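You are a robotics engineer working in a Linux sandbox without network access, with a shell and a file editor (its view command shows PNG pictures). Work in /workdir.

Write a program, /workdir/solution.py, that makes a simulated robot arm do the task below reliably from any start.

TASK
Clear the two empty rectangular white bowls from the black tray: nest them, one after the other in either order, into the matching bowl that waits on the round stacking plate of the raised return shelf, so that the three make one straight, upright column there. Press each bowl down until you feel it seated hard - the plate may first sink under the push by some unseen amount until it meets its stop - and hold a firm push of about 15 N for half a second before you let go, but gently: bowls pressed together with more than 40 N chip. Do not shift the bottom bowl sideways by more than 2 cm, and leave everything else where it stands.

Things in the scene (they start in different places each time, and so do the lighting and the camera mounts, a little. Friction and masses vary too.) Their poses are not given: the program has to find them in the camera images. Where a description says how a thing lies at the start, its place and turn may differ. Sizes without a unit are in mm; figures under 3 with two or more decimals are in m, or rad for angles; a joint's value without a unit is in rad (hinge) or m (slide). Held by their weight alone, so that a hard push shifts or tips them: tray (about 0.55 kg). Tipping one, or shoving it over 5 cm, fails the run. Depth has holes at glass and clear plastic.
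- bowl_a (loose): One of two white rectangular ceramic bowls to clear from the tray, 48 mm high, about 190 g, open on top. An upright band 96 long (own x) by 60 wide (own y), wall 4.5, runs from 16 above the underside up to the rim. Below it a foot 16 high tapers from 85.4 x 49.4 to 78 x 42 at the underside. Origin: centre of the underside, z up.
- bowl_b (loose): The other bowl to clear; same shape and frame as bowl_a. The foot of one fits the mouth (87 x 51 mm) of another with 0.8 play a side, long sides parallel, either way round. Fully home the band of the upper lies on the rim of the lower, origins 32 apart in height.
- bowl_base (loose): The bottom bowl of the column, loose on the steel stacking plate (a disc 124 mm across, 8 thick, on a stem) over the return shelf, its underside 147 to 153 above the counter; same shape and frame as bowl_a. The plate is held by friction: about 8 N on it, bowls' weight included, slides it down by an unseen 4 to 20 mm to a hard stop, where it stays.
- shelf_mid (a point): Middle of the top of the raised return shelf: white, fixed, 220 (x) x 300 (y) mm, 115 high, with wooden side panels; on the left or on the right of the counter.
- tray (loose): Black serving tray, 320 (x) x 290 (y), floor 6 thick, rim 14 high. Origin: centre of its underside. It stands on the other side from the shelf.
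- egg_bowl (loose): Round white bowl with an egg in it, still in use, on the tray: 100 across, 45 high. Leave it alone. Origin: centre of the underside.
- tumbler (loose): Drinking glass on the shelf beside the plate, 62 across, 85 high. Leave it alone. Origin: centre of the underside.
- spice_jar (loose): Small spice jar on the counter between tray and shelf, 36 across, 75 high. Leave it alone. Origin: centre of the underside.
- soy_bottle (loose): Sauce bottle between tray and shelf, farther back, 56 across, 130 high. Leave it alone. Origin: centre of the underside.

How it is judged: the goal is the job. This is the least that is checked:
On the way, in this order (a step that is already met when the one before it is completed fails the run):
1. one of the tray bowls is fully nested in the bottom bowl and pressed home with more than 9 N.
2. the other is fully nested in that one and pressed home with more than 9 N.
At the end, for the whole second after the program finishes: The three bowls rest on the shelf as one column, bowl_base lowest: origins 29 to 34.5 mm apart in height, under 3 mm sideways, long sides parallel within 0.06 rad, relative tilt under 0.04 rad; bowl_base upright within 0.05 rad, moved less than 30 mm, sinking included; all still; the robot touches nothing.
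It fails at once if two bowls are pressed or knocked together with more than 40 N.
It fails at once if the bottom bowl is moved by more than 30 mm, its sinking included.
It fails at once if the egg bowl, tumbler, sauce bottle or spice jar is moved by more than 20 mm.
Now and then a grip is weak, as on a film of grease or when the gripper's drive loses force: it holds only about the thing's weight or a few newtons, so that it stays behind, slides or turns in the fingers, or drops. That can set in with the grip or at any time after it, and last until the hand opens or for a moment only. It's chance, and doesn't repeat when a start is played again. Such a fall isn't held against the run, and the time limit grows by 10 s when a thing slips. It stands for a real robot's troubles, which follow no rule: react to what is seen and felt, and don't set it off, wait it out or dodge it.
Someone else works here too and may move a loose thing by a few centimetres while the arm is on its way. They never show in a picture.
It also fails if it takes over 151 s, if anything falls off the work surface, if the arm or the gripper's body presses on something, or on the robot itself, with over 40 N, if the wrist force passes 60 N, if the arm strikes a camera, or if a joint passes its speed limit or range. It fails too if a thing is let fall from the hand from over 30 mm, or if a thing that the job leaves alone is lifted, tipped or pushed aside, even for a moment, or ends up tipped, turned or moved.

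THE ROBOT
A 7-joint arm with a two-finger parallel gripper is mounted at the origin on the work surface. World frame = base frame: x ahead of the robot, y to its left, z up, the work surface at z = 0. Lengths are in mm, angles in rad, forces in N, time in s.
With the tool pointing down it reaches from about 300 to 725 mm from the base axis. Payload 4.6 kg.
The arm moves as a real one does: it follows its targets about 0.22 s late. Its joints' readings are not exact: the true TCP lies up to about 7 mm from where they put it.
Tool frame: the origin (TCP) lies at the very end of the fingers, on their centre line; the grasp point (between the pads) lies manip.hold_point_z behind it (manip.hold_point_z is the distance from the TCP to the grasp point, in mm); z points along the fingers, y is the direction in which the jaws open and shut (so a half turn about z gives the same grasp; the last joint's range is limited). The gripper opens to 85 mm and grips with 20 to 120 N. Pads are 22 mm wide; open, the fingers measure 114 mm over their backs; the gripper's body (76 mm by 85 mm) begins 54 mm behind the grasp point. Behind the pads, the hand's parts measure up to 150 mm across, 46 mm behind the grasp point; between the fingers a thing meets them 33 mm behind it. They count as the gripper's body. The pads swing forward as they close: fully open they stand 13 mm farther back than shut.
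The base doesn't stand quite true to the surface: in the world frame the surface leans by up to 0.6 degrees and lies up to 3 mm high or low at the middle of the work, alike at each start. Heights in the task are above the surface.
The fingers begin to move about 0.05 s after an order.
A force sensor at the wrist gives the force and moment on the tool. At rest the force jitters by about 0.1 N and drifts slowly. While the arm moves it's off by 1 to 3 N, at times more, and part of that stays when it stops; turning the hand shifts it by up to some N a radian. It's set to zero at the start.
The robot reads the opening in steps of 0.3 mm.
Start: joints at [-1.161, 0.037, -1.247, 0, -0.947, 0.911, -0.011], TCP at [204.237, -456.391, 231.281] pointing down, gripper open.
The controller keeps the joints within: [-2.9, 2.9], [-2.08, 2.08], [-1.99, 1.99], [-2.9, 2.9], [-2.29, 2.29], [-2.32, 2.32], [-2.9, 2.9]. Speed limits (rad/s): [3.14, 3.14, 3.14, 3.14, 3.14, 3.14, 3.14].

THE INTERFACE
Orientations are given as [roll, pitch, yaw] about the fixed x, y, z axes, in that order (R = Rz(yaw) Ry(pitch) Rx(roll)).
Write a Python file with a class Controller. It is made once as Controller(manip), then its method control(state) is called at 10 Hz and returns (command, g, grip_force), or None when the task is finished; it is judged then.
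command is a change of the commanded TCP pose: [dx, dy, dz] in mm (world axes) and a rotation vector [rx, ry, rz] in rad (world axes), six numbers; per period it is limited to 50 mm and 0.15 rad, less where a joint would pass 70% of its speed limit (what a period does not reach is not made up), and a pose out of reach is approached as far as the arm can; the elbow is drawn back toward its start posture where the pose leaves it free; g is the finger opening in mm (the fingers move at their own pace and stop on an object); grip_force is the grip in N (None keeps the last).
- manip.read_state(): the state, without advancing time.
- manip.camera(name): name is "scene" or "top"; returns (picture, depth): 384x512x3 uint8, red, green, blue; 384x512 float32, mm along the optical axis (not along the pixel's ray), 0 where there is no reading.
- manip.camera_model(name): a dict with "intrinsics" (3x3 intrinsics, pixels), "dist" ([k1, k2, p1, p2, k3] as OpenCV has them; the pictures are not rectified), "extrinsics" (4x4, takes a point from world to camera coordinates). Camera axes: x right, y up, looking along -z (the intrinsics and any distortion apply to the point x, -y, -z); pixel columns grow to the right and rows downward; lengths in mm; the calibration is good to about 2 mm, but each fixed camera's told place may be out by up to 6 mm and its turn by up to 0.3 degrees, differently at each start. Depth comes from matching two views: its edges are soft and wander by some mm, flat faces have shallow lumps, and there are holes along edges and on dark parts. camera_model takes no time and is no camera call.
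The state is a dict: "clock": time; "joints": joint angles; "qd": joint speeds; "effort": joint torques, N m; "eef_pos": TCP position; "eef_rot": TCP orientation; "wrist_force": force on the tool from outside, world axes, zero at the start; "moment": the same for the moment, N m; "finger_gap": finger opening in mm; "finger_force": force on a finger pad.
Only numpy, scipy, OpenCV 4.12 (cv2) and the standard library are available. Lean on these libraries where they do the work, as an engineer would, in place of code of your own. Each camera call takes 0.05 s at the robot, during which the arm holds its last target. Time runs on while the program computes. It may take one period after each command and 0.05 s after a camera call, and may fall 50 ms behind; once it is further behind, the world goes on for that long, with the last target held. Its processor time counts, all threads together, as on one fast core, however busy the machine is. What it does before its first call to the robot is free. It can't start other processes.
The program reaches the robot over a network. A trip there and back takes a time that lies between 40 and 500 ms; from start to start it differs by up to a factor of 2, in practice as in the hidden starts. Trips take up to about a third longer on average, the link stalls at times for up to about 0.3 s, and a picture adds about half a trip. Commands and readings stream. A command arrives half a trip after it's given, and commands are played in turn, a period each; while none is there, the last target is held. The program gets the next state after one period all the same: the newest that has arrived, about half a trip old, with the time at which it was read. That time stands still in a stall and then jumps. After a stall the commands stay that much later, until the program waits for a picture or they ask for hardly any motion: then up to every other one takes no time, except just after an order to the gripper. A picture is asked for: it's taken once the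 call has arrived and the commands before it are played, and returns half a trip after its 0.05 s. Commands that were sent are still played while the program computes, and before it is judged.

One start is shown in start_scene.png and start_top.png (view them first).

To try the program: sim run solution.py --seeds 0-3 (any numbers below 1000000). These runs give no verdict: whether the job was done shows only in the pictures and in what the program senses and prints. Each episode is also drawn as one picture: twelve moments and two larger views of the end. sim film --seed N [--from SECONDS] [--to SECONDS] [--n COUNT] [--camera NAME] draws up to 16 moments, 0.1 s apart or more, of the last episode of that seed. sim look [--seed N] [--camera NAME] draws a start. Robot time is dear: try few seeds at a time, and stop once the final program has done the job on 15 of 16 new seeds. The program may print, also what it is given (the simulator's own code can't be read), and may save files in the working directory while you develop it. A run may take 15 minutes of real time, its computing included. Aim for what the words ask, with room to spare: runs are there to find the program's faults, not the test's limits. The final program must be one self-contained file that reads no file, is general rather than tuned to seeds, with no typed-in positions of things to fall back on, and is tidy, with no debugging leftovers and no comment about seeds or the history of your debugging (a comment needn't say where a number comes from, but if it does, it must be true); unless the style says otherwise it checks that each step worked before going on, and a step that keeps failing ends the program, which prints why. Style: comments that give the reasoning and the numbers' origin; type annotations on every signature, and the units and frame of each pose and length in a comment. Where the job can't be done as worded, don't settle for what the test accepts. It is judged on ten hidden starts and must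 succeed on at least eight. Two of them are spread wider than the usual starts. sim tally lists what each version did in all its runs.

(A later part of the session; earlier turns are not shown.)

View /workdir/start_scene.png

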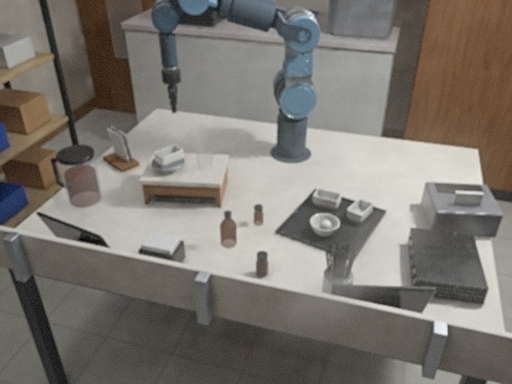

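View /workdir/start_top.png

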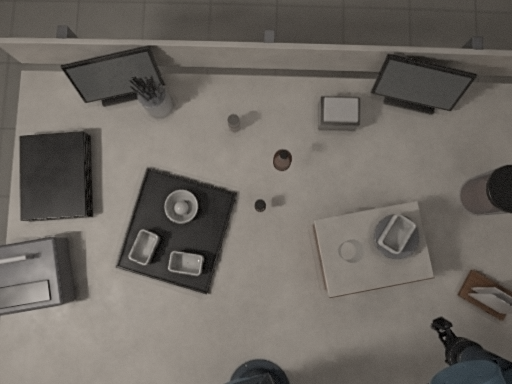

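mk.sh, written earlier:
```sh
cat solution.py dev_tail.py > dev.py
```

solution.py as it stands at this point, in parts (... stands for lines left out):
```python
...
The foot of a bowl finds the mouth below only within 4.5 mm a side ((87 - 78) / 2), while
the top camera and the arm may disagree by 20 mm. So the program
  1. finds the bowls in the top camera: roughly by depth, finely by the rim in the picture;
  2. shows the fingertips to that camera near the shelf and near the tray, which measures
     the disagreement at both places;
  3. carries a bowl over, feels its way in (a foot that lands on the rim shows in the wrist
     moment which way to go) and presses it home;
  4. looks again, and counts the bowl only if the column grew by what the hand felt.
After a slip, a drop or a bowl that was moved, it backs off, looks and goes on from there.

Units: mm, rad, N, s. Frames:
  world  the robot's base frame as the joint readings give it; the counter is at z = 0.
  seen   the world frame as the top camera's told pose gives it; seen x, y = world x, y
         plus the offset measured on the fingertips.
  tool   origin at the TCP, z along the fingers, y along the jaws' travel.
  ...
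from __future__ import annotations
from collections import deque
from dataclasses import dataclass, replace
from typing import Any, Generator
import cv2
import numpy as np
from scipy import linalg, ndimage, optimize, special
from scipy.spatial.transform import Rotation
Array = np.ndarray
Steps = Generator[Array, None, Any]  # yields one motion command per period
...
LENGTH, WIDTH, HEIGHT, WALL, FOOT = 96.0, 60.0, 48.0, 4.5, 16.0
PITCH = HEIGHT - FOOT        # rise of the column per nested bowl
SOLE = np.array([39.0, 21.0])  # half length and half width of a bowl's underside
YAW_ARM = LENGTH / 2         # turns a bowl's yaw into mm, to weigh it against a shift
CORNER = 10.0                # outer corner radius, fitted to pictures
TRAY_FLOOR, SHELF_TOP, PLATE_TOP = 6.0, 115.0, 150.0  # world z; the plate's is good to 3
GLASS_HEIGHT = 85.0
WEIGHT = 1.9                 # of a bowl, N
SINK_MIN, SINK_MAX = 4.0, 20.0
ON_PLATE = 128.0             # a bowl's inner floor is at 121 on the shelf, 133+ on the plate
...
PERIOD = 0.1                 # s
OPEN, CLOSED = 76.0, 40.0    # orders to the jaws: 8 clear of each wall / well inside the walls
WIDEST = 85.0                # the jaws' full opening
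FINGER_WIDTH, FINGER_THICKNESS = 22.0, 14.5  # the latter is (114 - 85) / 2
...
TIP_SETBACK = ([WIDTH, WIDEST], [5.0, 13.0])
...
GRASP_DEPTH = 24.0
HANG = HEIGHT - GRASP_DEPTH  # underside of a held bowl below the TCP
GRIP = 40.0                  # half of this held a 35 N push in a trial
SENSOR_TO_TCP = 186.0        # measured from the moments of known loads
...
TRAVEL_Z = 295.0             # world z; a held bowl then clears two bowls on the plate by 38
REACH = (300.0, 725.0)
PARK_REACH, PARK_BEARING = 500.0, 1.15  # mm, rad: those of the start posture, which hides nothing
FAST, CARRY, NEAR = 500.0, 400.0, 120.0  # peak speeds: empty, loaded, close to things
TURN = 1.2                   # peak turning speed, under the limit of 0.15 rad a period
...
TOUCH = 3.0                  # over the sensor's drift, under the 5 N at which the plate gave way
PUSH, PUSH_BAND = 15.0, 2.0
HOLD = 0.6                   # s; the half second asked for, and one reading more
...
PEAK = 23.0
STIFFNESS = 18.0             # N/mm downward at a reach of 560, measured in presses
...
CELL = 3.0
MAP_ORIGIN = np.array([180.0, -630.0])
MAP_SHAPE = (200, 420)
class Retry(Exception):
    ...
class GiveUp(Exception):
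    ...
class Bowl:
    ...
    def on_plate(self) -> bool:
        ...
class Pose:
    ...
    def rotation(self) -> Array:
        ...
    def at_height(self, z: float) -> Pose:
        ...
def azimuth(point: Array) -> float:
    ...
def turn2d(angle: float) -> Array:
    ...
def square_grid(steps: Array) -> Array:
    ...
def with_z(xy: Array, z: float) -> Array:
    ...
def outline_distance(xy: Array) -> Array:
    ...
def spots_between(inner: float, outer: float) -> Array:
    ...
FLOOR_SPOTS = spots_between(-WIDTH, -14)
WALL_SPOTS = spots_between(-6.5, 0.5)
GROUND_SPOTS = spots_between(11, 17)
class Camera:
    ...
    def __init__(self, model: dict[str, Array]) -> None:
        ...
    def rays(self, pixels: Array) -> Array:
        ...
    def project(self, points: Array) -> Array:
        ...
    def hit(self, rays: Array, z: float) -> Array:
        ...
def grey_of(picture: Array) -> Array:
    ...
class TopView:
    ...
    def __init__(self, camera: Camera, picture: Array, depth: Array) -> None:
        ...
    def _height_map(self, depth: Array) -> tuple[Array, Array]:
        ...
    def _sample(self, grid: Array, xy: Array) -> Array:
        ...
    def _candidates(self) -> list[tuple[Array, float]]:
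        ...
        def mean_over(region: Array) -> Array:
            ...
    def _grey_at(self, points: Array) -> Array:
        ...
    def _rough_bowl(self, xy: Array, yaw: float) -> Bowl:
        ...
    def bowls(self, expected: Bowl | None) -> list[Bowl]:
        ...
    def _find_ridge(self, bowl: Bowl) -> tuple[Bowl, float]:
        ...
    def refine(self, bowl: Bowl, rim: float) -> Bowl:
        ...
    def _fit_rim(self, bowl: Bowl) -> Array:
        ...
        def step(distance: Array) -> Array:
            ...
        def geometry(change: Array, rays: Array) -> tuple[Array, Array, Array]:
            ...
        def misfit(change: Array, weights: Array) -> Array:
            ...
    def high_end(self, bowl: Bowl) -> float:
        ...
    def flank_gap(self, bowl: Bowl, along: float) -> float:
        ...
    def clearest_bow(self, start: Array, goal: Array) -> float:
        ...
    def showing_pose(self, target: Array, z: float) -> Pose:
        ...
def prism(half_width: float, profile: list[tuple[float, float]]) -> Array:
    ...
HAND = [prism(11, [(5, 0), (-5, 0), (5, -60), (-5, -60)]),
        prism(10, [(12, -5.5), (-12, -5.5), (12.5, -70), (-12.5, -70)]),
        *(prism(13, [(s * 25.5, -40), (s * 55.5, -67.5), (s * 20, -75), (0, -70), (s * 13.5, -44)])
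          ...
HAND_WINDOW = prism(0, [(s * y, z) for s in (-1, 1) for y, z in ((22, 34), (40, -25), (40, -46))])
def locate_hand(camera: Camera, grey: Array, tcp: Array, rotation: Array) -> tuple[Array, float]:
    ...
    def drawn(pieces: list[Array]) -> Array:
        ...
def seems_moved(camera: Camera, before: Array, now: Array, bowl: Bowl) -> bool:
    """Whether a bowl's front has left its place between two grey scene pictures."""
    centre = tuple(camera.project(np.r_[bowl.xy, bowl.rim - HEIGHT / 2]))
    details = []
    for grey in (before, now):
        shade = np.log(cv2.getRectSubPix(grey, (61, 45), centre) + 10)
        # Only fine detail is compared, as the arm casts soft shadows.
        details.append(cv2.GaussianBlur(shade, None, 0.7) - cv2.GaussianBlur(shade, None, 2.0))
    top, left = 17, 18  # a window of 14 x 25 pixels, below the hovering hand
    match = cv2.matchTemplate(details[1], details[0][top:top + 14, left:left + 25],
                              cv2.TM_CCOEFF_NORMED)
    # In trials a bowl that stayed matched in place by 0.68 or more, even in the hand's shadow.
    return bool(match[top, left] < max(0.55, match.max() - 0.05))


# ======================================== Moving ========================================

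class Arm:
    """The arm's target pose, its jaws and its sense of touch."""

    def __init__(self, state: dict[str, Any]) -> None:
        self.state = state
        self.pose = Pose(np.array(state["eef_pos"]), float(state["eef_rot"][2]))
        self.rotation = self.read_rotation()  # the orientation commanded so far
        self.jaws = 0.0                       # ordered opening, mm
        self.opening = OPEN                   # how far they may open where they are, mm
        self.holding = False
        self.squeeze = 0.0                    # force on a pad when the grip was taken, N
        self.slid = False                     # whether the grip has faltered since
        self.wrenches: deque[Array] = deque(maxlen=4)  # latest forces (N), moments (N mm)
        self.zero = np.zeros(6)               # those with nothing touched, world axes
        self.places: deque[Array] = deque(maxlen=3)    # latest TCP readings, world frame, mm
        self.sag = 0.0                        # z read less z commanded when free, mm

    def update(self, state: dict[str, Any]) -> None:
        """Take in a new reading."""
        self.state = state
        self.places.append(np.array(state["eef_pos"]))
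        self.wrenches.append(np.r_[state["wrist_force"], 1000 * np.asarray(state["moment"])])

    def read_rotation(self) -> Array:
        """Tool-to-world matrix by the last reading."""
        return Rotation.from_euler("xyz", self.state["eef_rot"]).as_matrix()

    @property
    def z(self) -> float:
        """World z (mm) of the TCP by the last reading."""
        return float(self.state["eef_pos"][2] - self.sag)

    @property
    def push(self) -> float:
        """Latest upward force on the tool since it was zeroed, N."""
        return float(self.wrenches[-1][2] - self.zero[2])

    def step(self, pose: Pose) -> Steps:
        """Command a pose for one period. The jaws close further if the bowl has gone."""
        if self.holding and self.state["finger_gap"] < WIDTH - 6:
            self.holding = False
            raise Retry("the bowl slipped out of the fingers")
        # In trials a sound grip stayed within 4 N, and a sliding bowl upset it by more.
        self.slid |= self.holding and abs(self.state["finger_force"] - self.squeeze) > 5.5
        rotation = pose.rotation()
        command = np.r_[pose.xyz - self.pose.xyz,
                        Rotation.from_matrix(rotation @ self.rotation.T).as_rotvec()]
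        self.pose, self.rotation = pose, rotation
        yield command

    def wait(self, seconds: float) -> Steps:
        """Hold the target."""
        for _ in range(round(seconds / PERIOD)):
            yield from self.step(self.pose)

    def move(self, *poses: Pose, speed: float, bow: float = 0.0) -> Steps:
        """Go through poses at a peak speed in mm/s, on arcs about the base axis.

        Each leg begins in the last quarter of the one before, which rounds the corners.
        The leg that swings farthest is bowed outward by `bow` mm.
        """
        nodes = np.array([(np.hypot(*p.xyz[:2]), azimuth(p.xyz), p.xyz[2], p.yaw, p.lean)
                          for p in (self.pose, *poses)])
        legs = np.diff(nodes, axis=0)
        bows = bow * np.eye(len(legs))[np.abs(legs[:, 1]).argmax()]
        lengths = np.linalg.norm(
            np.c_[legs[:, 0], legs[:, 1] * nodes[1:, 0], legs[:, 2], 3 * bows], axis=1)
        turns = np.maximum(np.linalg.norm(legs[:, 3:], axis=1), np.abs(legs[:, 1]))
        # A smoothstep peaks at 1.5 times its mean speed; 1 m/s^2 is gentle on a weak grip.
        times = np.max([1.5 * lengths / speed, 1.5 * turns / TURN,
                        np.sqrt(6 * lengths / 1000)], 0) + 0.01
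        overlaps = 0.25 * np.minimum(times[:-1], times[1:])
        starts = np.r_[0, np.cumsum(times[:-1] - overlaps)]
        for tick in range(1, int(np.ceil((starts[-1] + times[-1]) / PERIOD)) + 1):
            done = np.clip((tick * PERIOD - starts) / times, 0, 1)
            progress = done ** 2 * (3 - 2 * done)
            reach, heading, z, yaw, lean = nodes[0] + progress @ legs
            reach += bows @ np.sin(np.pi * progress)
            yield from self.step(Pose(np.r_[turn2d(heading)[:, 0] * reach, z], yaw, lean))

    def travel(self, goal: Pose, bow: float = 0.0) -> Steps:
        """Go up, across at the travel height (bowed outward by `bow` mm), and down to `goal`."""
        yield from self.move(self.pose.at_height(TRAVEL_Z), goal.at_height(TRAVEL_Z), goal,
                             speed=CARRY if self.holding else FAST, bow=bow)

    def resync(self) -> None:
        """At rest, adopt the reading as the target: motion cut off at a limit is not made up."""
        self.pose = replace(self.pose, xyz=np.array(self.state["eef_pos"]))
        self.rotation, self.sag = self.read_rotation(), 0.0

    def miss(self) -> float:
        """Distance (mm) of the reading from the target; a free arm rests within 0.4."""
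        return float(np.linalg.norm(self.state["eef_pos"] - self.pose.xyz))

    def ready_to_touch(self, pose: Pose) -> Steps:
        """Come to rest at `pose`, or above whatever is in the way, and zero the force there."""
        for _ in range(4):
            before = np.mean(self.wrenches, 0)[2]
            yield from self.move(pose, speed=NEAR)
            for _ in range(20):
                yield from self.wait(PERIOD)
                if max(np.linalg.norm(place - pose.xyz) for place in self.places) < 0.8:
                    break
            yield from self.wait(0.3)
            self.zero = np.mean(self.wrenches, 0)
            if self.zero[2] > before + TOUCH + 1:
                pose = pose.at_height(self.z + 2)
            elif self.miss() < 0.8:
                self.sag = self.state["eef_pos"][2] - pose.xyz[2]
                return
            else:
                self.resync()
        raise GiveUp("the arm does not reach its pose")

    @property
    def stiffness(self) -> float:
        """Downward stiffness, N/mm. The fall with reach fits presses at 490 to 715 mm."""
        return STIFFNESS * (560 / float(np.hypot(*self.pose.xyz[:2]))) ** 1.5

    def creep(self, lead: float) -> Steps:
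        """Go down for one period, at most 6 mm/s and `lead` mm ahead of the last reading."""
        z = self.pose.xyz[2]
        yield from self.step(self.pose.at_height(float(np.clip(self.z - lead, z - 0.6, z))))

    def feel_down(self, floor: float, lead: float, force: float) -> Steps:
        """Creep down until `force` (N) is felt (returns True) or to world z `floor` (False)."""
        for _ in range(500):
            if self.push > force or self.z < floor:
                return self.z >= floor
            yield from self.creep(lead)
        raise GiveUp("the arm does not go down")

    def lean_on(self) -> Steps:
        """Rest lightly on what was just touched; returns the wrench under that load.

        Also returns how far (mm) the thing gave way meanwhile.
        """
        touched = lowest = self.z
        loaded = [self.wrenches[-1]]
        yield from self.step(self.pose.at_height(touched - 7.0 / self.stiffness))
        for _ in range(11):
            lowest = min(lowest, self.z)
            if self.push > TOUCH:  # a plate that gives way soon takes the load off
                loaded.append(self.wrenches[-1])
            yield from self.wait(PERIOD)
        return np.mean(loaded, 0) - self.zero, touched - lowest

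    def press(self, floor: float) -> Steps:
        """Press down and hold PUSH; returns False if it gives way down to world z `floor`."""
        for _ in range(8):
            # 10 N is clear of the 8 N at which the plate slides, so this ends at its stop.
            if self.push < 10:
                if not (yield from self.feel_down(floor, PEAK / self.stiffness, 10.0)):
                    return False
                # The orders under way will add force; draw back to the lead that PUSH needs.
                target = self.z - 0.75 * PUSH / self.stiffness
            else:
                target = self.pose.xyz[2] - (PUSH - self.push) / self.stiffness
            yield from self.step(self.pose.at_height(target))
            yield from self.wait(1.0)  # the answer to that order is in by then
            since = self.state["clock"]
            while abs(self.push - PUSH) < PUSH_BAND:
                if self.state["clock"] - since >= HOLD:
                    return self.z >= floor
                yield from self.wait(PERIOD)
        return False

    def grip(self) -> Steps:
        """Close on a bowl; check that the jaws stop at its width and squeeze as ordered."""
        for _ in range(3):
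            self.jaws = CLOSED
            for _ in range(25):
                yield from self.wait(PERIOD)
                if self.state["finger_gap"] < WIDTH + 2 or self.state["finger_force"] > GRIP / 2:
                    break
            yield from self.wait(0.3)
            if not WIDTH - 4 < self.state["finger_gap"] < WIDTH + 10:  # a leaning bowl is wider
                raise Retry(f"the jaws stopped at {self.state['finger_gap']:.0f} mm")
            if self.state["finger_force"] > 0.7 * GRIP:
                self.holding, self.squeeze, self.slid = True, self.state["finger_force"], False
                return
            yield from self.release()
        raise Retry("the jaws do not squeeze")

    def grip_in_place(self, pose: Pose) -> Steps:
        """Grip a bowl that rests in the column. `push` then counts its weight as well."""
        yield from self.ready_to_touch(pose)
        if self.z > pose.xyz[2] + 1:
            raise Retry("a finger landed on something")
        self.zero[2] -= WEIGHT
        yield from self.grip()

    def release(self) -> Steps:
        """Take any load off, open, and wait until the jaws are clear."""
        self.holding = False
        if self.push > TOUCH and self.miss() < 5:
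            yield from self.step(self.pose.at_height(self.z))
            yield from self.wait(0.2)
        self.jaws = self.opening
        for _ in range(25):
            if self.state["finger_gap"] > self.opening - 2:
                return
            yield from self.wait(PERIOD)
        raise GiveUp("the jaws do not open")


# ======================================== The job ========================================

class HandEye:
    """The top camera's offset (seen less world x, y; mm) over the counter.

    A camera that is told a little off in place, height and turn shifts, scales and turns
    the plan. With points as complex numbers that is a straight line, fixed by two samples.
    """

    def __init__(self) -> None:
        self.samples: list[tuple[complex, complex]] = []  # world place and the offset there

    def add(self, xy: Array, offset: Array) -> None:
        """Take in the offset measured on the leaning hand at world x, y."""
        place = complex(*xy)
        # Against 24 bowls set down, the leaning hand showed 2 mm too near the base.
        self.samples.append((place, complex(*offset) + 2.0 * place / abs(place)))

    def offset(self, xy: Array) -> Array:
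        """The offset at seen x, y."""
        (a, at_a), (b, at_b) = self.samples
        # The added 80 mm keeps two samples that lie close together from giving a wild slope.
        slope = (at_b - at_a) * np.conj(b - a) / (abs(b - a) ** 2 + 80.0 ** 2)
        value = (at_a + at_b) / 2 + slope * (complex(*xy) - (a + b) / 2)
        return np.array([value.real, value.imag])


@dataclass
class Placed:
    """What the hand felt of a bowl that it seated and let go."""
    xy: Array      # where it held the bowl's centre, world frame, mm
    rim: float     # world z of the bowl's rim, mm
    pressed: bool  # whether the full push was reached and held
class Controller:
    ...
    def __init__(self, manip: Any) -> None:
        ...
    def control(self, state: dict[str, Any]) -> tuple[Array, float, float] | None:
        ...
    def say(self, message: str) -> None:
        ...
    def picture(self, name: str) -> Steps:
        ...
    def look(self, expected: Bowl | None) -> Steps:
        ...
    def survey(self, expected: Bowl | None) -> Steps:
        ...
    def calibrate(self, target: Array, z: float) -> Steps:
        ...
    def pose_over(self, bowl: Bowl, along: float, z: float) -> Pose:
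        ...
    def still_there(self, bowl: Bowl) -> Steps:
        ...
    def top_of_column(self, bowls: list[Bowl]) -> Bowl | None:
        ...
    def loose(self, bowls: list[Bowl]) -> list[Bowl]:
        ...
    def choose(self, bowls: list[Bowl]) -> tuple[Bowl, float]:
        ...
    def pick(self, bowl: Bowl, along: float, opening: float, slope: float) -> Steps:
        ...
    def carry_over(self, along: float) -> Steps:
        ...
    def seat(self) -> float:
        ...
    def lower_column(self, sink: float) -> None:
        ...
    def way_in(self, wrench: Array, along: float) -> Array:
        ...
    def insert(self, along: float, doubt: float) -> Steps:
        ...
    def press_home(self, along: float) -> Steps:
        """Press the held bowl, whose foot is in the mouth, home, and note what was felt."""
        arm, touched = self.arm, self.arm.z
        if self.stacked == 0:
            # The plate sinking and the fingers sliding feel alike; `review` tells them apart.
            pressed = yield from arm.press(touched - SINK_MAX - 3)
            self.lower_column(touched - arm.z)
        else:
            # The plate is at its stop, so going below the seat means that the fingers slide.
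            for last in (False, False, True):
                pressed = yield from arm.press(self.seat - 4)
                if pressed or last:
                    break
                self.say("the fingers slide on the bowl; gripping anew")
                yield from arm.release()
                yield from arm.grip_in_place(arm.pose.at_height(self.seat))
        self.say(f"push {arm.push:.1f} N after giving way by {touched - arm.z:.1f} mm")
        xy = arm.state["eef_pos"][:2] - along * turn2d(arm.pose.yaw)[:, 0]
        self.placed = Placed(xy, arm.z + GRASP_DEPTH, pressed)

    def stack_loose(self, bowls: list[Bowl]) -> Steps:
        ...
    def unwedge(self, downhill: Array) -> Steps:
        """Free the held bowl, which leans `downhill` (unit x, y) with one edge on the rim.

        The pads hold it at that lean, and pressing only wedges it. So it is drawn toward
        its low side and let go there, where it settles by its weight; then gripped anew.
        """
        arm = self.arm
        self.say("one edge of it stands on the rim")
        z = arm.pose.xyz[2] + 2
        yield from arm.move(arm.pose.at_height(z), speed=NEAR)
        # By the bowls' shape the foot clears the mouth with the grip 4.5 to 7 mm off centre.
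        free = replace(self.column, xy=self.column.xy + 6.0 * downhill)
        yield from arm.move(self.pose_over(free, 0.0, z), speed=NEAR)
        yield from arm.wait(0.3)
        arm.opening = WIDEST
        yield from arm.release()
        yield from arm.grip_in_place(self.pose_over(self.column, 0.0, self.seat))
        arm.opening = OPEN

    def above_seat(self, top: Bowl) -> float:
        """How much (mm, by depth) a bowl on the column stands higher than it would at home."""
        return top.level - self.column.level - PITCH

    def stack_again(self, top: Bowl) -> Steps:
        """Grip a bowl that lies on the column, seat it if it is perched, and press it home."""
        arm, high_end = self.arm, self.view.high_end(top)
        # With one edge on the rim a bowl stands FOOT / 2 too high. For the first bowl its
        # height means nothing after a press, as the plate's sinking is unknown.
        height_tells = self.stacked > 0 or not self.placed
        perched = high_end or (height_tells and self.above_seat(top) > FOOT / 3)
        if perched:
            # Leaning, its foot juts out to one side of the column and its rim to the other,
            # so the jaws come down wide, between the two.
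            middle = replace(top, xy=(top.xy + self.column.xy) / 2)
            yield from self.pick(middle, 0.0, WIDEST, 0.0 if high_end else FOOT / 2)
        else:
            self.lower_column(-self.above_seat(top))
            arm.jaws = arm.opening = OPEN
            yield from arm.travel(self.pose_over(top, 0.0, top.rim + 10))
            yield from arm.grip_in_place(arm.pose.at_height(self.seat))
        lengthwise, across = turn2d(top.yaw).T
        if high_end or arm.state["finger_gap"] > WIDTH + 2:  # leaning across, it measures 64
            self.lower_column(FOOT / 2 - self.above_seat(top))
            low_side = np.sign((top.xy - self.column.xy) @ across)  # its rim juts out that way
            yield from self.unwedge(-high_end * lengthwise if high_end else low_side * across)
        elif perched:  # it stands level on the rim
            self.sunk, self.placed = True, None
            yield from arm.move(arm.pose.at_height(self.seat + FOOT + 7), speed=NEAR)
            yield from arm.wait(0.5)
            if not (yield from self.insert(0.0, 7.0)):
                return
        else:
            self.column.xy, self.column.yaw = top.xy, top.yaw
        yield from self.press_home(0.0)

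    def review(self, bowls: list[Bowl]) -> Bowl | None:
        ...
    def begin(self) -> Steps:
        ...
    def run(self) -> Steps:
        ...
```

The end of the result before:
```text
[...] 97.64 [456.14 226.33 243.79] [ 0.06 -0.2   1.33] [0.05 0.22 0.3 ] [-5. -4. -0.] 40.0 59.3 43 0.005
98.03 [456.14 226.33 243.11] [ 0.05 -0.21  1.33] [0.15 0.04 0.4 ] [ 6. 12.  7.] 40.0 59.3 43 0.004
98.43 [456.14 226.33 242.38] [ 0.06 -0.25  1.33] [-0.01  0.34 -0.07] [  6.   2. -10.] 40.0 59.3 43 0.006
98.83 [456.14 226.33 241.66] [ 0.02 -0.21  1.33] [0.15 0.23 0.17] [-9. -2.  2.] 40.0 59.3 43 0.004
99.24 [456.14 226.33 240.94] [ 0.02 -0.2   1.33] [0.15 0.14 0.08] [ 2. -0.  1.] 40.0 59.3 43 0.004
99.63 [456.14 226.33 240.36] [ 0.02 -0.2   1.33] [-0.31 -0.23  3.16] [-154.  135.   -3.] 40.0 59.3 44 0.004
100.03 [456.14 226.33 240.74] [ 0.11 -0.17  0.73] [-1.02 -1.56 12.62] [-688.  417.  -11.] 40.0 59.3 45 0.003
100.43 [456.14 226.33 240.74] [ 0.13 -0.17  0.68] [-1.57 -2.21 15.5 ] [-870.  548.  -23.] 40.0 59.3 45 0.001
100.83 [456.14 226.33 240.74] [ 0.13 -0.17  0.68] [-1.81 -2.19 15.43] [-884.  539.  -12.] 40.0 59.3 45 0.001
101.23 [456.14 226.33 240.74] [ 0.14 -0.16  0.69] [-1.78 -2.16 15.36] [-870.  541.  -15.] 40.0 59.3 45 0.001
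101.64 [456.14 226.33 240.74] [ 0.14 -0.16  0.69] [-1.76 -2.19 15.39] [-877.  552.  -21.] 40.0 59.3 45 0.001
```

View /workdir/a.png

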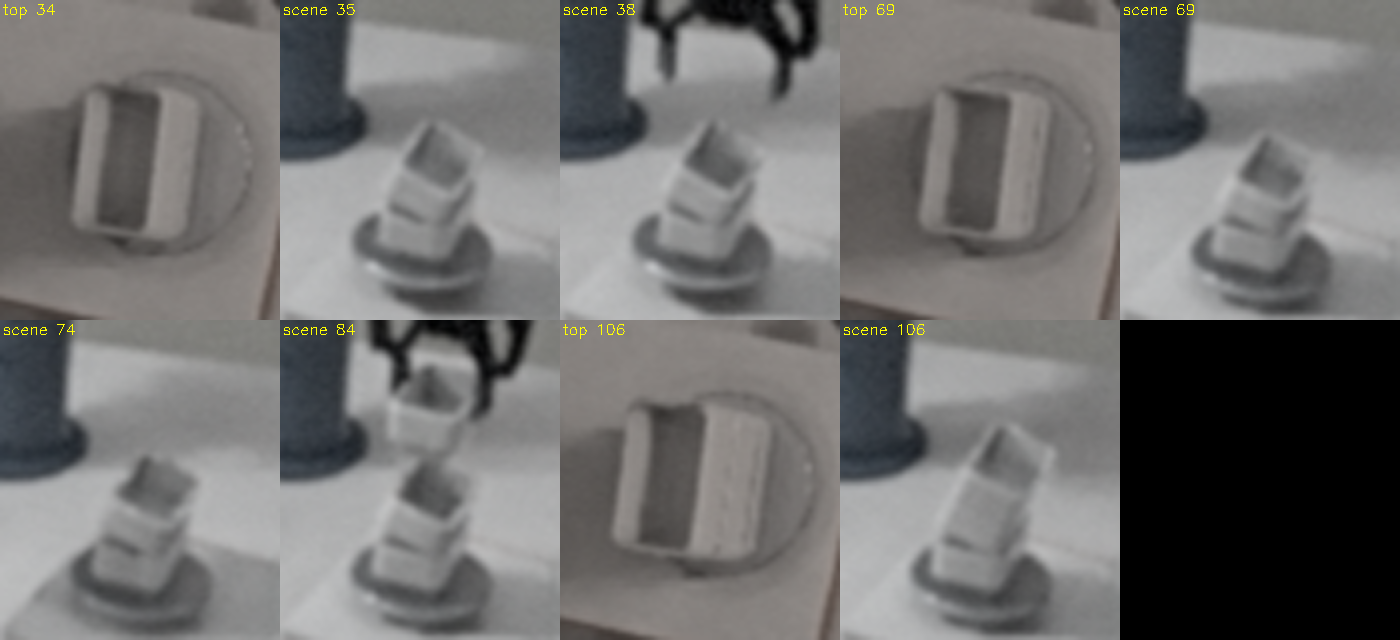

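```bash
cd /workdir && python3 - <<'E'
s=open('solution.py').read()
def R(a,b):
    global s
    assert s.count(a)==1,(s.count(a),a); s=s.replace(a,b)
a=s.index("        self.say(\"one edge of it stands on the rim\")"); b=s.index("    def above_seat(")
s=s[:a]+'''        arm.opening = WIDEST
        for way in (downhill, -downhill):  # across, the camera is unsure which side is low
            self.say("one edge of it stands on the rim")
            z = arm.pose.xyz[2] + 2
            yield from arm.move(arm.pose.at_height(z), speed=NEAR)
            # By the bowls' shape the foot clears the rim with the grip 5 mm off centre; the
            # rest is for aiming error, and at worst nudges the column.
            free = replace(self.column, xy=self.column.xy + 9.0 * way)
            yield from arm.move(self.pose_over(free, 0.0, z), speed=NEAR)
            yield from arm.wait(0.5)
            yield from arm.release()
            yield from arm.grip_in_place(self.pose_over(self.column, 0.0, self.seat))
            if not arm.askew:
                return
        raise Retry("the bowl still leans")

'''+s[b:]
R('''    def step(self, pose: Pose) -> Steps:''','''    @property
    def askew(self) -> bool:
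        """Whether the held bowl leans across: it then read over 61 mm in trials, else under 60."""
        return bool(self.state["finger_gap"] > WIDTH + 0.5)

    def step(self, pose: Pose) -> Steps:''')
R("""        if high_end or arm.state["finger_gap"] > WIDTH + 2:  # leaning across, it measures 64
""","""        if high_end or arm.askew:
""")
R("Placed(xy, arm.z + GRASP_DEPTH, pressed)","Placed(xy, arm.z + GRASP_DEPTH, pressed and not arm.askew)")
R("# whether the full push was reached and held","# whether the full push was reached and held, the bowl square in the jaws")
open('solution.py','w').write(s)
E
sh mk.sh; mk(){ (cat dev.py; echo "MODE,WHICH,DIST='$2',$3,$4"; cat inj.py) > $1.py; }
mk t1 off 0 0; mk t2 perch 1 "(0.,-7.)"
(sim run t1.py --seeds 26 > o1.txt 2>&1 &  sim run t2.py --seeds 30 > o2.txt 2>&1; wait); cat o1.txt o2.txt
```

```text
seed 26: ran (92.67 s, 1.42 s of it while the program computed)
  peaks (forces smoothed over 0.04 s; joint_speed as a share of its limit): {'wrist_N': 20.52, 'joint_speed': 0.62}
  printed:
          bowls [(633, -305, 2.07, 54, 12.1), (512, -317, 2.97, 54, 15.7), (612, 340, 0.65, 198, 157.7)]
       7.3 s  camera offset [-11.8  -4.6] mm, match 0.93
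      11.8 s  camera offset [-15.1   8.5] mm, match 0.96
          choose [ 634.2  -306.31] -1.08 0.0 gap 36.0
    INJECT off
      29.6 s  the foot is caught 13.3 mm above its seat
      47.8 s  push 14.5 N after giving way by 11.6 mm
          touch above seat -2.3  r 713 peak 19.6 model 12.5
          bowls [(512, -317, 2.97, 54, 14.8), (611, 342, 0.67, 215, 174.7)]
      51.9 s  bowl 1 is home
          high_end 0.0 rise-32 -0.8 resid [-0.48  7.19] column moved [-0.09  2.71] dyaw -0.013
          choose [ 512.87 -317.51] -0.17 0.0 gap 36.0
    INJECT off
      73.5 s  the foot is caught 22.5 mm above its seat
      86.3 s  push 15.4 N after giving way by 0.1 mm
          touch above seat 6.5  r 711 peak 18.3 model 12.6
          bowls [(612, 339, 0.66, 248, 207.0)]
      90.3 s  bowl 2 is home
          high_end 0.0 rise-32 0.3 resid [-0.71 -7.37] column moved [-0.48 -2.87] dyaw -0.019
      90.3 s  done: three bowls stand in one column
           /workdir/data/r_1799225396974.pkl
seed 26 drawn, picture: /workdir/pics/film_46_26.png
1 run
seed 30: ran (108.17 s, 2.36 s of it while the program computed)
  peaks (forces smoothed over 0.04 s; joint_speed as a share of its limit): {'wrist_N': 26.03, 'joint_speed': 0.35}
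  printed:
          bowls [(445, 215, 3.02, 201, 160.1), (438, -232, 0.3, 54, 14.4), (514, -111, 2.37, 54, 9.7)]
       6.1 s  camera offset [-13.1  -4.9] mm, match 0.99
       9.9 s  camera offset [-11.2   3.8] mm, match 0.97
          choose [ 438.55 -230.85] 0.29 0.0 gap 36.0
    INJECT perch 15.830000960062051
          bowls [(514, -111, 2.39, 54, 11.7), (446, 213, 3.01, 249, 211.4)]
      33.8 s  the top bowl is not known to be pressed home
          high_end 0.0 rise-32 19.3 resid None column moved [1.11 1.52] dyaw -0.000
      48.3 s  one edge of it stands on the rim
      52.2 s  the jaws stopped at 40 mm
          bowls [(514, -111, 2.39, 54, 9.2), (445, 226, 3.02, 223, 182.1)]
      56.1 s  the top bowl is not known to be pressed home
          high_end 0.0 rise-32 -21.3 resid None column moved [-0.89  9.96] dyaw 0.009
      67.6 s  push 14.7 N after giving way by 3.1 mm
          touch above seat -0.0  r 511 peak 27.4 model 20.6
          bowls [(514, -111, 2.37, 54, 9.7), (445, 225, 3.02, 219, 178.4)]
      71.7 s  bowl 1 is home
          high_end 0.0 rise-32 -0.6 resid [-0.2 -0.1] column moved [-0.15 -0.33] dyaw -0.005
          choose [ 514.06 -110.54] -0.77 0.0 gap 36.0
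     101.9 s  push 16.9 N after giving way by 0.1 mm
          touch above seat 0.4  r 511 peak 17.2 model 20.6
          bowls [(447, 225, -0.12, 251, 211.5)]
     105.8 s  bowl 2 is home
          high_end 0.0 rise-32 1.1 resid [1.54 0.08] column moved [1.7  0.03] dyaw 0.010
     105.8 s  done: three bowls stand in one column
           /workdir/data/r_1799225522458.pkl
seed 30 drawn, picture: /workdir/pics/film_45_30.png
1 run
```

```bash
cd /workdir && python3 - <<'E'
s=open('solution.py').read()
def R(a,b):
    global s
    assert s.count(a)==1,(s.count(a),a); s=s.replace(a,b)
R("self.lower_column(FOOT / 2 - self.above_seat(top))","self.lower_column(max(0.0, FOOT / 2 - self.above_seat(top)))")
R("self.column.xy + 9.0 * way","self.column.xy + 8.0 * way")
R("""  4. looks again, and counts the bowl only if the column grew by what the hand felt.
After a slip, a drop or a bowl that was moved, it backs off, looks and goes on from there.""",
"""  4. looks again, and counts the bowl only if it lies level and the column grew by what the
     hand felt.
After a slip, a drop or a bowl that was moved, it backs off, looks and goes on from there.""")
R("# In trials a sound grip stayed within 4 N, and a sliding bowl upset it by more.","# In trials a sound grip stayed within 4 N; a faltering one jumped by more.")
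open('solution.py','w').write(s)
E
awk 'length>100{print FILENAME": "FNR}' solution.py; python3 -m pyflakes solution.py 2>&1 | head; sed -n '/    def pick(/,$p' solution.py; sed -n '/def ready_to_touch/,/does not reach/p' solution.py
```

```bash
cd /workdir && md5sum solution.py; sim run solution.py --seeds 100-107 2>&1 | tee f1.txt
```

```text
    def pick(self, bowl: Bowl, along: float, opening: float, slope: float) -> Steps:
        """Grip a bowl across its band, `along` mm out in tool x, coming down `opening` mm wide.

        Its rim may rise and fall by `slope` mm about its mean height.
        """
        arm = self.arm
        grasp = self.pose_over(bowl, along, bowl.rim - GRASP_DEPTH)
        arm.jaws = arm.opening = opening
        yield from arm.travel(grasp.at_height(bowl.rim + 50))
        if not (yield from self.still_there(bowl)):
            raise Retry("the bowl seems to have been moved")
        # The tips creep past the height of the rims, where they could land on one (the egg
        # bowl's is 3 lower). Only the wrist's 60 N is at stake here, so the lead is longer,
        # and a touch must show above the 3 N by which motion upsets the sensor.
        arm.zero = arm.wrenches[-1].copy()
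        tips_at_rim = bowl.rim - np.interp(opening, *TIP_SETBACK)
        yield from arm.move(grasp.at_height(tips_at_rim + slope + 2), speed=NEAR)
        lead = 1.5 * PEAK / arm.stiffness
        if (yield from arm.feel_down(tips_at_rim - slope - 3.5, lead, 2 * TOUCH)):
            raise Retry("a finger landed on something")
        yield from arm.move(grasp, speed=NEAR)
        yield from arm.wait(0.3)
        yield from arm.grip()
        arm.opening = OPEN

    def carry_over(self, along: float) -> Steps:
        """Bring the held bowl over the column, and see that the column has stayed put."""
        for _ in range(3):
            # High enough for a bowl that has slid down in the fingers to clear the rim.
            goal = self.pose_over(self.column, along, self.column.rim + HANG + 40)
            yield from self.arm.travel(
                goal, self.view.clearest_bow(self.arm.pose.xyz[:2], goal.xyz[:2]))
            if (yield from self.still_there(self.column)):
                return
            self.say("the column seems to have been moved")
            top = self.top_of_column((yield from self.survey(self.column)))
            if top:
                self.column = self.view.refine(top, self.column.rim)
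        raise GiveUp("the column does not stay put")

    @property
    def seat(self) -> float:
        """World z (mm) of the TCP when the held bowl is home in the column."""
        return self.column.rim + HANG - FOOT

    def lower_column(self, sink: float) -> None:
        """Note that the plate went down by `sink` mm. After the first bowl it is at its stop."""
        if self.stacked == 0:
            self.sunk = True
            self.column.rim -= sink
            self.column.level -= sink

    def way_in(self, wrench: Array, along: float) -> Array:
        """From the wrench of a foot that is caught, the shift (world x, y; mm) that frees it."""
        force, moment = np.split(wrench, 2)
        sideways = np.linalg.norm(force[:2])
        if sideways > 0.5 * force[2]:  # on the taper, which pushes toward the middle
            return 2.5 * force[:2] / sideways
        # On the rim: the foot bears with the edge that overhangs the mouth. Solve
        # moment = lever x force for the lever's x, y, its depth being that of the underside.
        lever = (np.array([-moment[1], moment[0]]) - (SENSOR_TO_TCP + HANG) * force[:2]) / force[2]
        axes = turn2d(self.arm.pose.yaw)
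        edge = (lever @ axes + [along, 0.0]) / SOLE  # +-1 at the underside's edges
        way = -np.sign(edge) * (np.abs(edge) >= min(0.7, 0.8 * np.abs(edge).max()))
        # A foot on the rim is at least 4.5 mm off, so this step cannot overshoot.
        return axes @ (4.5 * way / np.linalg.norm(way))

    def insert(self, along: float, doubt: float) -> Steps:
        """Feel the held bowl into the column, whose height is good to `doubt` mm.

        Returns whether the foot went in, so that the bowl can be pressed.
        """
        arm = self.arm
        # The fingers cover 19 mm of the band, so a bowl still held has slid by less than that.
        start = self.seat + FOOT + doubt + (15.0 if arm.slid else 0.0)
        yield from arm.ready_to_touch(self.pose_over(self.column, along, start))
        for last in (False, False, False, True):
            # A plate that has not sunk yet gives way for at least SINK_MIN, which allows haste.
            lead = PEAK / arm.stiffness + (0.0 if self.sunk else SINK_MIN / 2)
            if not (yield from arm.feel_down(self.seat - doubt - 2, lead, TOUCH)):
                # The grip is too weak for the touch to be felt. Pressing deals with that only
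                # once the plate is at its stop; before that, it takes a look.
                return self.stacked > 0
            touched, force = arm.z, arm.wrenches[-1][:3] - arm.zero[:3]
            # The rim stops the foot 16 above its seat; the taper pushes it sideways.
            if touched - self.seat < FOOT / 2 + 1 and np.linalg.norm(force[:2]) < 0.6 * force[2]:
                return True
            self.say(f"the foot is caught {touched - self.seat:.1f} mm above its seat")
            wrench, sink = yield from arm.lean_on()
            self.lower_column(sink)
            if last:
                break
            shift, free = self.way_in(wrench, along), arm.zero
            yield from arm.move(arm.pose.at_height(arm.z + 2), speed=NEAR)
            yield from arm.ready_to_touch(replace(arm.pose, xyz=arm.pose.xyz + np.r_[shift, 0.0]))
            # A bowl that has slid down in the fingers also stops early, but in the mouth, and
            # the shift then drags the column: 75 N mm or more in trials, against 25 of drift.
            if np.linalg.norm((arm.zero - free)[3:5]) > 50:
                self.say("the foot is in the mouth: the bowl hangs low in the fingers")
                break
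        return False

    def press_home(self, along: float) -> Steps:
        """Press the held bowl, whose foot is in the mouth, home, and note what was felt."""
        arm, touched = self.arm, self.arm.z
        if self.stacked == 0:
            # The plate sinking and the fingers sliding feel alike; `review` tells them apart.
            pressed = yield from arm.press(touched - SINK_MAX - 3)
            self.lower_column(touched - arm.z)
        else:
            # The plate is at its stop, so going below the seat means that the fingers slide.
            for last in (False, False, True):
                pressed = yield from arm.press(self.seat - 4)
                if pressed or last:
                    break
                self.say("the fingers slide on the bowl; gripping anew")
                yield from arm.release()
                yield from arm.grip_in_place(arm.pose.at_height(self.seat))
        self.say(f"push {arm.push:.1f} N after giving way by {touched - arm.z:.1f} mm")
        xy = arm.state["eef_pos"][:2] - along * turn2d(arm.pose.yaw)[:, 0]
        self.placed = Placed(xy, arm.z + GRASP_DEPTH, pressed and not arm.askew)

    def stack_loose(self, bowls: list[Bowl]) -> Steps:
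        """Take one of the loose bowls to the column and press it home."""
        bowl, along = self.choose(bowls)
        # In a narrow gap the finger goes down its middle, but 3.5 mm (three times the usual
        # aiming error) clear of the bowl.
        clearance = max((self.view.flank_gap(bowl, along) - FINGER_THICKNESS) / 2, 3.5)
        yield from self.pick(bowl, along, min(OPEN, WIDTH + 2 * clearance), 0.0)
        yield from self.carry_over(along)
        # The plate's height is told to 3 mm and the arm adds its own error; later it is felt.
        if (yield from self.insert(along, 4.0 if self.stacked else 7.0)):
            yield from self.press_home(along)

    def unwedge(self, downhill: Array) -> Steps:
        """Free the held bowl, which leans `downhill` (unit x, y) with one edge on the rim.

        The pads hold it at that lean, and pressing only wedges it. So it is drawn toward
        its low side and let go there, where it settles by its weight; then gripped anew.
        """
        arm = self.arm
        arm.opening = WIDEST
        for way in (downhill, -downhill):  # across, the camera is unsure which side is low
            self.say("one edge of it stands on the rim")
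            z = arm.pose.xyz[2] + 2
            yield from arm.move(arm.pose.at_height(z), speed=NEAR)
            # By the bowls' shape the foot clears the rim with the grip 5 mm off centre; the
            # rest is for aiming error, and at worst nudges the column.
            free = replace(self.column, xy=self.column.xy + 8.0 * way)
            yield from arm.move(self.pose_over(free, 0.0, z), speed=NEAR)
            yield from arm.wait(0.5)
            yield from arm.release()
            yield from arm.grip_in_place(self.pose_over(self.column, 0.0, self.seat))
            if not arm.askew:
                return
        raise Retry("the bowl still leans")

    def above_seat(self, top: Bowl) -> float:
        """How much (mm, by depth) a bowl on the column stands higher than it would at home."""
        return top.level - self.column.level - PITCH

    def stack_again(self, top: Bowl) -> Steps:
        """Grip a bowl that lies on the column, seat it if it is perched, and press it home."""
        arm, high_end = self.arm, self.view.high_end(top)
        # With one edge on the rim a bowl stands FOOT / 2 too high. For the first bowl its
        # height means nothing after a press, as the plate's sinking is unknown.
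        height_tells = self.stacked > 0 or not self.placed
        perched = high_end or (height_tells and self.above_seat(top) > FOOT / 3)
        if perched:
            # Leaning, its foot juts out to one side of the column and its rim to the other,
            # so the jaws come down wide, between the two.
            middle = replace(top, xy=(top.xy + self.column.xy) / 2)
            yield from self.pick(middle, 0.0, WIDEST, 0.0 if high_end else FOOT / 2)
        else:
            self.lower_column(-self.above_seat(top))
            arm.jaws = arm.opening = OPEN
            yield from arm.travel(self.pose_over(top, 0.0, top.rim + 10))
            yield from arm.grip_in_place(arm.pose.at_height(self.seat))
        lengthwise, across = turn2d(top.yaw).T
        if high_end or arm.askew:
            self.lower_column(max(0.0, FOOT / 2 - self.above_seat(top)))
            low_side = np.sign((top.xy - self.column.xy) @ across)  # its rim juts out that way
            yield from self.unwedge(-high_end * lengthwise if high_end else low_side * across)
        elif perched:  # it stands level on the rim
            self.sunk, self.placed = True, None
            yield from arm.move(arm.pose.at_height(self.seat + FOOT + 7), speed=NEAR)
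            yield from arm.wait(0.5)
            if not (yield from self.insert(0.0, 7.0)):
                return
        else:
            self.column.xy, self.column.yaw = top.xy, top.yaw
        yield from self.press_home(0.0)

    def review(self, bowls: list[Bowl]) -> Bowl | None:
        """Bring the column up to date; returns a bowl that lies on it but is not pressed home."""
        top, placed = self.top_of_column(bowls), self.placed
        if not top:
            raise Retry("no upright bowl shows on the plate")
        rise = top.level - self.column.level  # agreed with the felt rise to about 3 mm in trials
        # Depth overrates a leaning bowl, whose rim stands FOOT / 2 too high on average.
        top = self.view.refine(top, self.column.rim + min(rise, PITCH + FOOT / 2))
        # A push through sliding fingers is felt only once their tips land on the bowl below,
        # after 13 mm. The bowl then stands that much higher than the hand felt it.
        if placed and placed.pressed and abs(rise - PITCH) < 5.5 and not self.view.high_end(top):
            # The felt height is the finer one, unless the bowl had slid down in the hand.
            rim = self.column.rim + PITCH
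            self.column = self.view.refine(top, placed.rim if placed.rim < rim + 6 else rim)
            self.stacked, self.placed = self.stacked + 1, None
            self.say(f"bowl {self.stacked} is home")
            # The jaws centre a bowl across, so what is left there is the camera's offset.
            # Lengthwise it may as well be how the bowl sat in the hand: half is taken.
            left = self.pose_over(self.column, 0.0, 0.0).xyz[:2] - placed.xy
            axes = turn2d(self.column.yaw)
            self.trim += axes @ (left @ axes * [0.5, 1.0])
            return None
        if rise > 7:  # a bowl adds at least PITCH - SINK_MAX = 12 mm
            self.say("the top bowl is not known to be pressed home")
            return top
        self.placed = None
        if rise < -2.5:  # something fell on the plate and pushed it down
            self.lower_column(-rise)
        self.column = self.view.refine(top, self.column.rim)
        return None

    def begin(self) -> Steps:
        """Find the three bowls and calibrate near the shelf and near the tray; returns them."""
        for attempt in range(3):
            bowls = yield from (self.survey(None) if attempt else self.look(None))
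            base = [bowl for bowl in bowls if bowl.on_plate]
            if base and self.loose(bowls):
                break
        else:
            raise GiveUp("the bowls cannot be found")
        self.column = self.view.refine(base[0], PLATE_TOP + HEIGHT)
        # Near the working heights, but well clear of the base bowl and of the 130 mm bottle.
        yield from self.calibrate(self.column.xy, self.column.rim + 55)
        yield from self.calibrate(np.mean([bowl.xy for bowl in self.loose(bowls)], 0), 170.0)
        return bowls

    def run(self) -> Steps:
        """The whole job: act, let go, look, until two bowls are counted as home."""
        bowls = yield from self.begin()
        tries = 0
        while tries < 6:
            try:
                unpressed = None
                if bowls is None:
                    bowls, stacked = (yield from self.survey(self.column)), self.stacked
                    unpressed = self.review(bowls)
                    if self.stacked == 2:
                        return
                    if self.stacked > stacked:
                        tries = 0
                if unpressed:
                    yield from self.stack_again(unpressed)
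                else:
                    yield from self.stack_loose(bowls)
            except Retry as reason:
                self.say(str(reason))
            yield from self.arm.release()
            bowls, tries = None, tries + 1
        yield from self.arm.move(self.arm.pose.at_height(TRAVEL_Z), speed=NEAR)
        raise GiveUp("six tries in a row did not get a bowl home")
    def ready_to_touch(self, pose: Pose) -> Steps:
        """Come to rest at `pose`, or above whatever is in the way, and zero the force there."""
        for _ in range(4):
            before = np.mean(self.wrenches, 0)[2]
            yield from self.move(pose, speed=NEAR)
            for _ in range(20):
                yield from self.wait(PERIOD)
                if max(np.linalg.norm(place - pose.xyz) for place in self.places) < 0.8:
                    break
            yield from self.wait(0.3)
            self.zero = np.mean(self.wrenches, 0)
            if self.zero[2] > before + TOUCH + 1:
                pose = pose.at_height(self.z + 2)
            elif self.miss() < 0.8:
                self.sag = self.state["eef_pos"][2] - pose.xyz[2]
                return
            else:
                self.resync()
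        raise GiveUp("the arm does not reach its pose")
```

```text
0ec4123af3e66d4db5fa42453ae4cfa3  solution.py
seed 100: ran (92.37 s, 1.55 s of it while the program computed)
  peaks (forces smoothed over 0.04 s; joint_speed as a share of its limit): {'wrist_N': 18.66, 'joint_speed': 0.36}
  printed:
       7.1 s  camera offset [ -8.3 -11.6] mm, match 0.94
      11.5 s  camera offset [-8.9 -3.4] mm, match 0.98
      46.1 s  push 15.2 N after giving way by 9.8 mm
      50.5 s  bowl 1 is home
      85.3 s  push 16.9 N after giving way by 0.2 mm
      89.6 s  bowl 2 is home
      89.6 s  done: three bowls stand in one column
seed 101: ran (78.77 s, 1.26 s of it while the program computed)
  peaks (forces smoothed over 0.04 s; joint_speed as a share of its limit): {'wrist_N': 18.98, 'joint_speed': 0.38}
  printed:
       5.7 s  camera offset [-5.6  5.1] mm, match 0.94
       9.9 s  camera offset [-7.  -4.6] mm, match 0.98
      36.1 s  push 13.6 N after giving way by 9.3 mm
      40.4 s  bowl 1 is home
      71.8 s  push 13.4 N after giving way by 0.1 mm
      76.0 s  bowl 2 is home
      76.0 s  done: three bowls stand in one column
seed 102: ran (76.74 s, 1.42 s of it while the program computed)
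  peaks (forces smoothed over 0.04 s; joint_speed as a share of its limit): {'wrist_N': 23.64, 'joint_speed': 0.4}
  printed:
       7.3 s  camera offset [-2.1  1. ] mm, match 0.98
      11.6 s  camera offset [-0.3  8.8] mm, match 0.95
      38.6 s  push 13.3 N after giving way by 6.9 mm
      42.3 s  bowl 1 is home
      70.7 s  push 16.3 N after giving way by 0.3 mm
      74.3 s  bowl 2 is home
      74.3 s  done: three bowls stand in one column
seed 103: ran (88.08 s, 1.46 s of it while the program computed)
  peaks (forces smoothed over 0.04 s; joint_speed as a share of its limit): {'wrist_N': 13.12, 'joint_speed': 0.51}
  printed:
       5.2 s  camera offset [-6.3 14.7] mm, match 0.96
       9.3 s  camera offset [-7.6  5.9] mm, match 0.98
      40.3 s  push 14.7 N after giving way by 15.8 mm
      44.9 s  bowl 1 is home
      81.2 s  push 13.6 N after giving way by 0.4 mm
      85.7 s  bowl 2 is home
      85.7 s  done: three bowls stand in one column
seed 104: ran (88.82 s, 1.68 s of it while the program computed)
  peaks (forces smoothed over 0.04 s; joint_speed as a share of its limit): {'wrist_N': 18.17, 'joint_speed': 0.47}
  printed:
       7.4 s  camera offset [-11.9  -2.4] mm, match 0.97
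      11.0 s  camera offset [-14.1   2. ] mm, match 0.98
      43.7 s  push 13.8 N after giving way by 15.2 mm
      48.0 s  bowl 1 is home
      81.7 s  push 15.6 N after giving way by 0.1 mm
      85.9 s  bowl 2 is home
      85.9 s  done: three bowls stand in one column
seed 105: ran (93.82 s, 1.18 s of it while the program computed)
  peaks (forces smoothed over 0.04 s; joint_speed as a share of its limit): {'wrist_N': 20.85, 'joint_speed': 0.3}
  printed:
       6.9 s  camera offset [1.  4.1] mm, match 0.97
      10.8 s  camera offset [-0.1 14.9] mm, match 0.77
      13.6 s  camera offset [ 0.4 15.2] mm, match 0.93
      39.9 s  push 13.2 N after giving way by 15.2 mm
      43.8 s  bowl 1 is home
      81.5 s  the fingers slide on the bowl; gripping anew
      87.6 s  push 13.5 N after giving way by -0.8 mm
      91.5 s  bowl 2 is home
      91.5 s  done: three bowls stand in one column
seed 106: ran (90.32 s, 1.53 s of it while the program computed)
  peaks (forces smoothed over 0.04 s; joint_speed as a share of its limit): {'wrist_N': 19.48, 'joint_speed': 0.35}
  printed:
       6.3 s  camera offset [-7.3 -3.3] mm, match 0.94
      10.2 s  camera offset [-6.4 -9.5] mm, match 0.97
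      43.9 s  push 14.8 N after giving way by 11.6 mm
      48.6 s  bowl 1 is home
      83.1 s  push 16.0 N after giving way by 0.1 mm
      87.7 s  bowl 2 is home
      87.7 s  done: three bowls stand in one column
seed 107: ran (81.35 s, 1.37 s of it while the program computed)
  peaks (forces smoothed over 0.04 s; joint_speed as a share of its limit): {'wrist_N': 24.34, 'joint_speed': 0.43}
  printed:
       6.3 s  camera offset [-5.7 -9.3] mm, match 0.92
      10.4 s  camera offset [-5.5 -0.4] mm, match 0.97
      41.4 s  push 13.8 N after giving way by 8.2 mm
      45.6 s  bowl 1 is home
      74.8 s  push 16.6 N after giving way by 0.2 mm
      78.9 s  bowl 2 is home
      78.9 s  done: three bowls stand in one column
seed 100 drawn, picture: /workdir/pics/film_54_100.png
seed 101 drawn, picture: /workdir/pics/film_54_101.png
seed 102 drawn, picture: /workdir/pics/film_54_102.png
seed 103 drawn, picture: /workdir/pics/film_54_103.png
seed 104 drawn, picture: /workdir/pics/film_54_104.png
seed 105 drawn, picture: /workdir/pics/film_54_105.png
seed 106 drawn, picture: /workdir/pics/film_54_106.png
seed 107 drawn, picture: /workdir/pics/film_54_107.png
8 run
```

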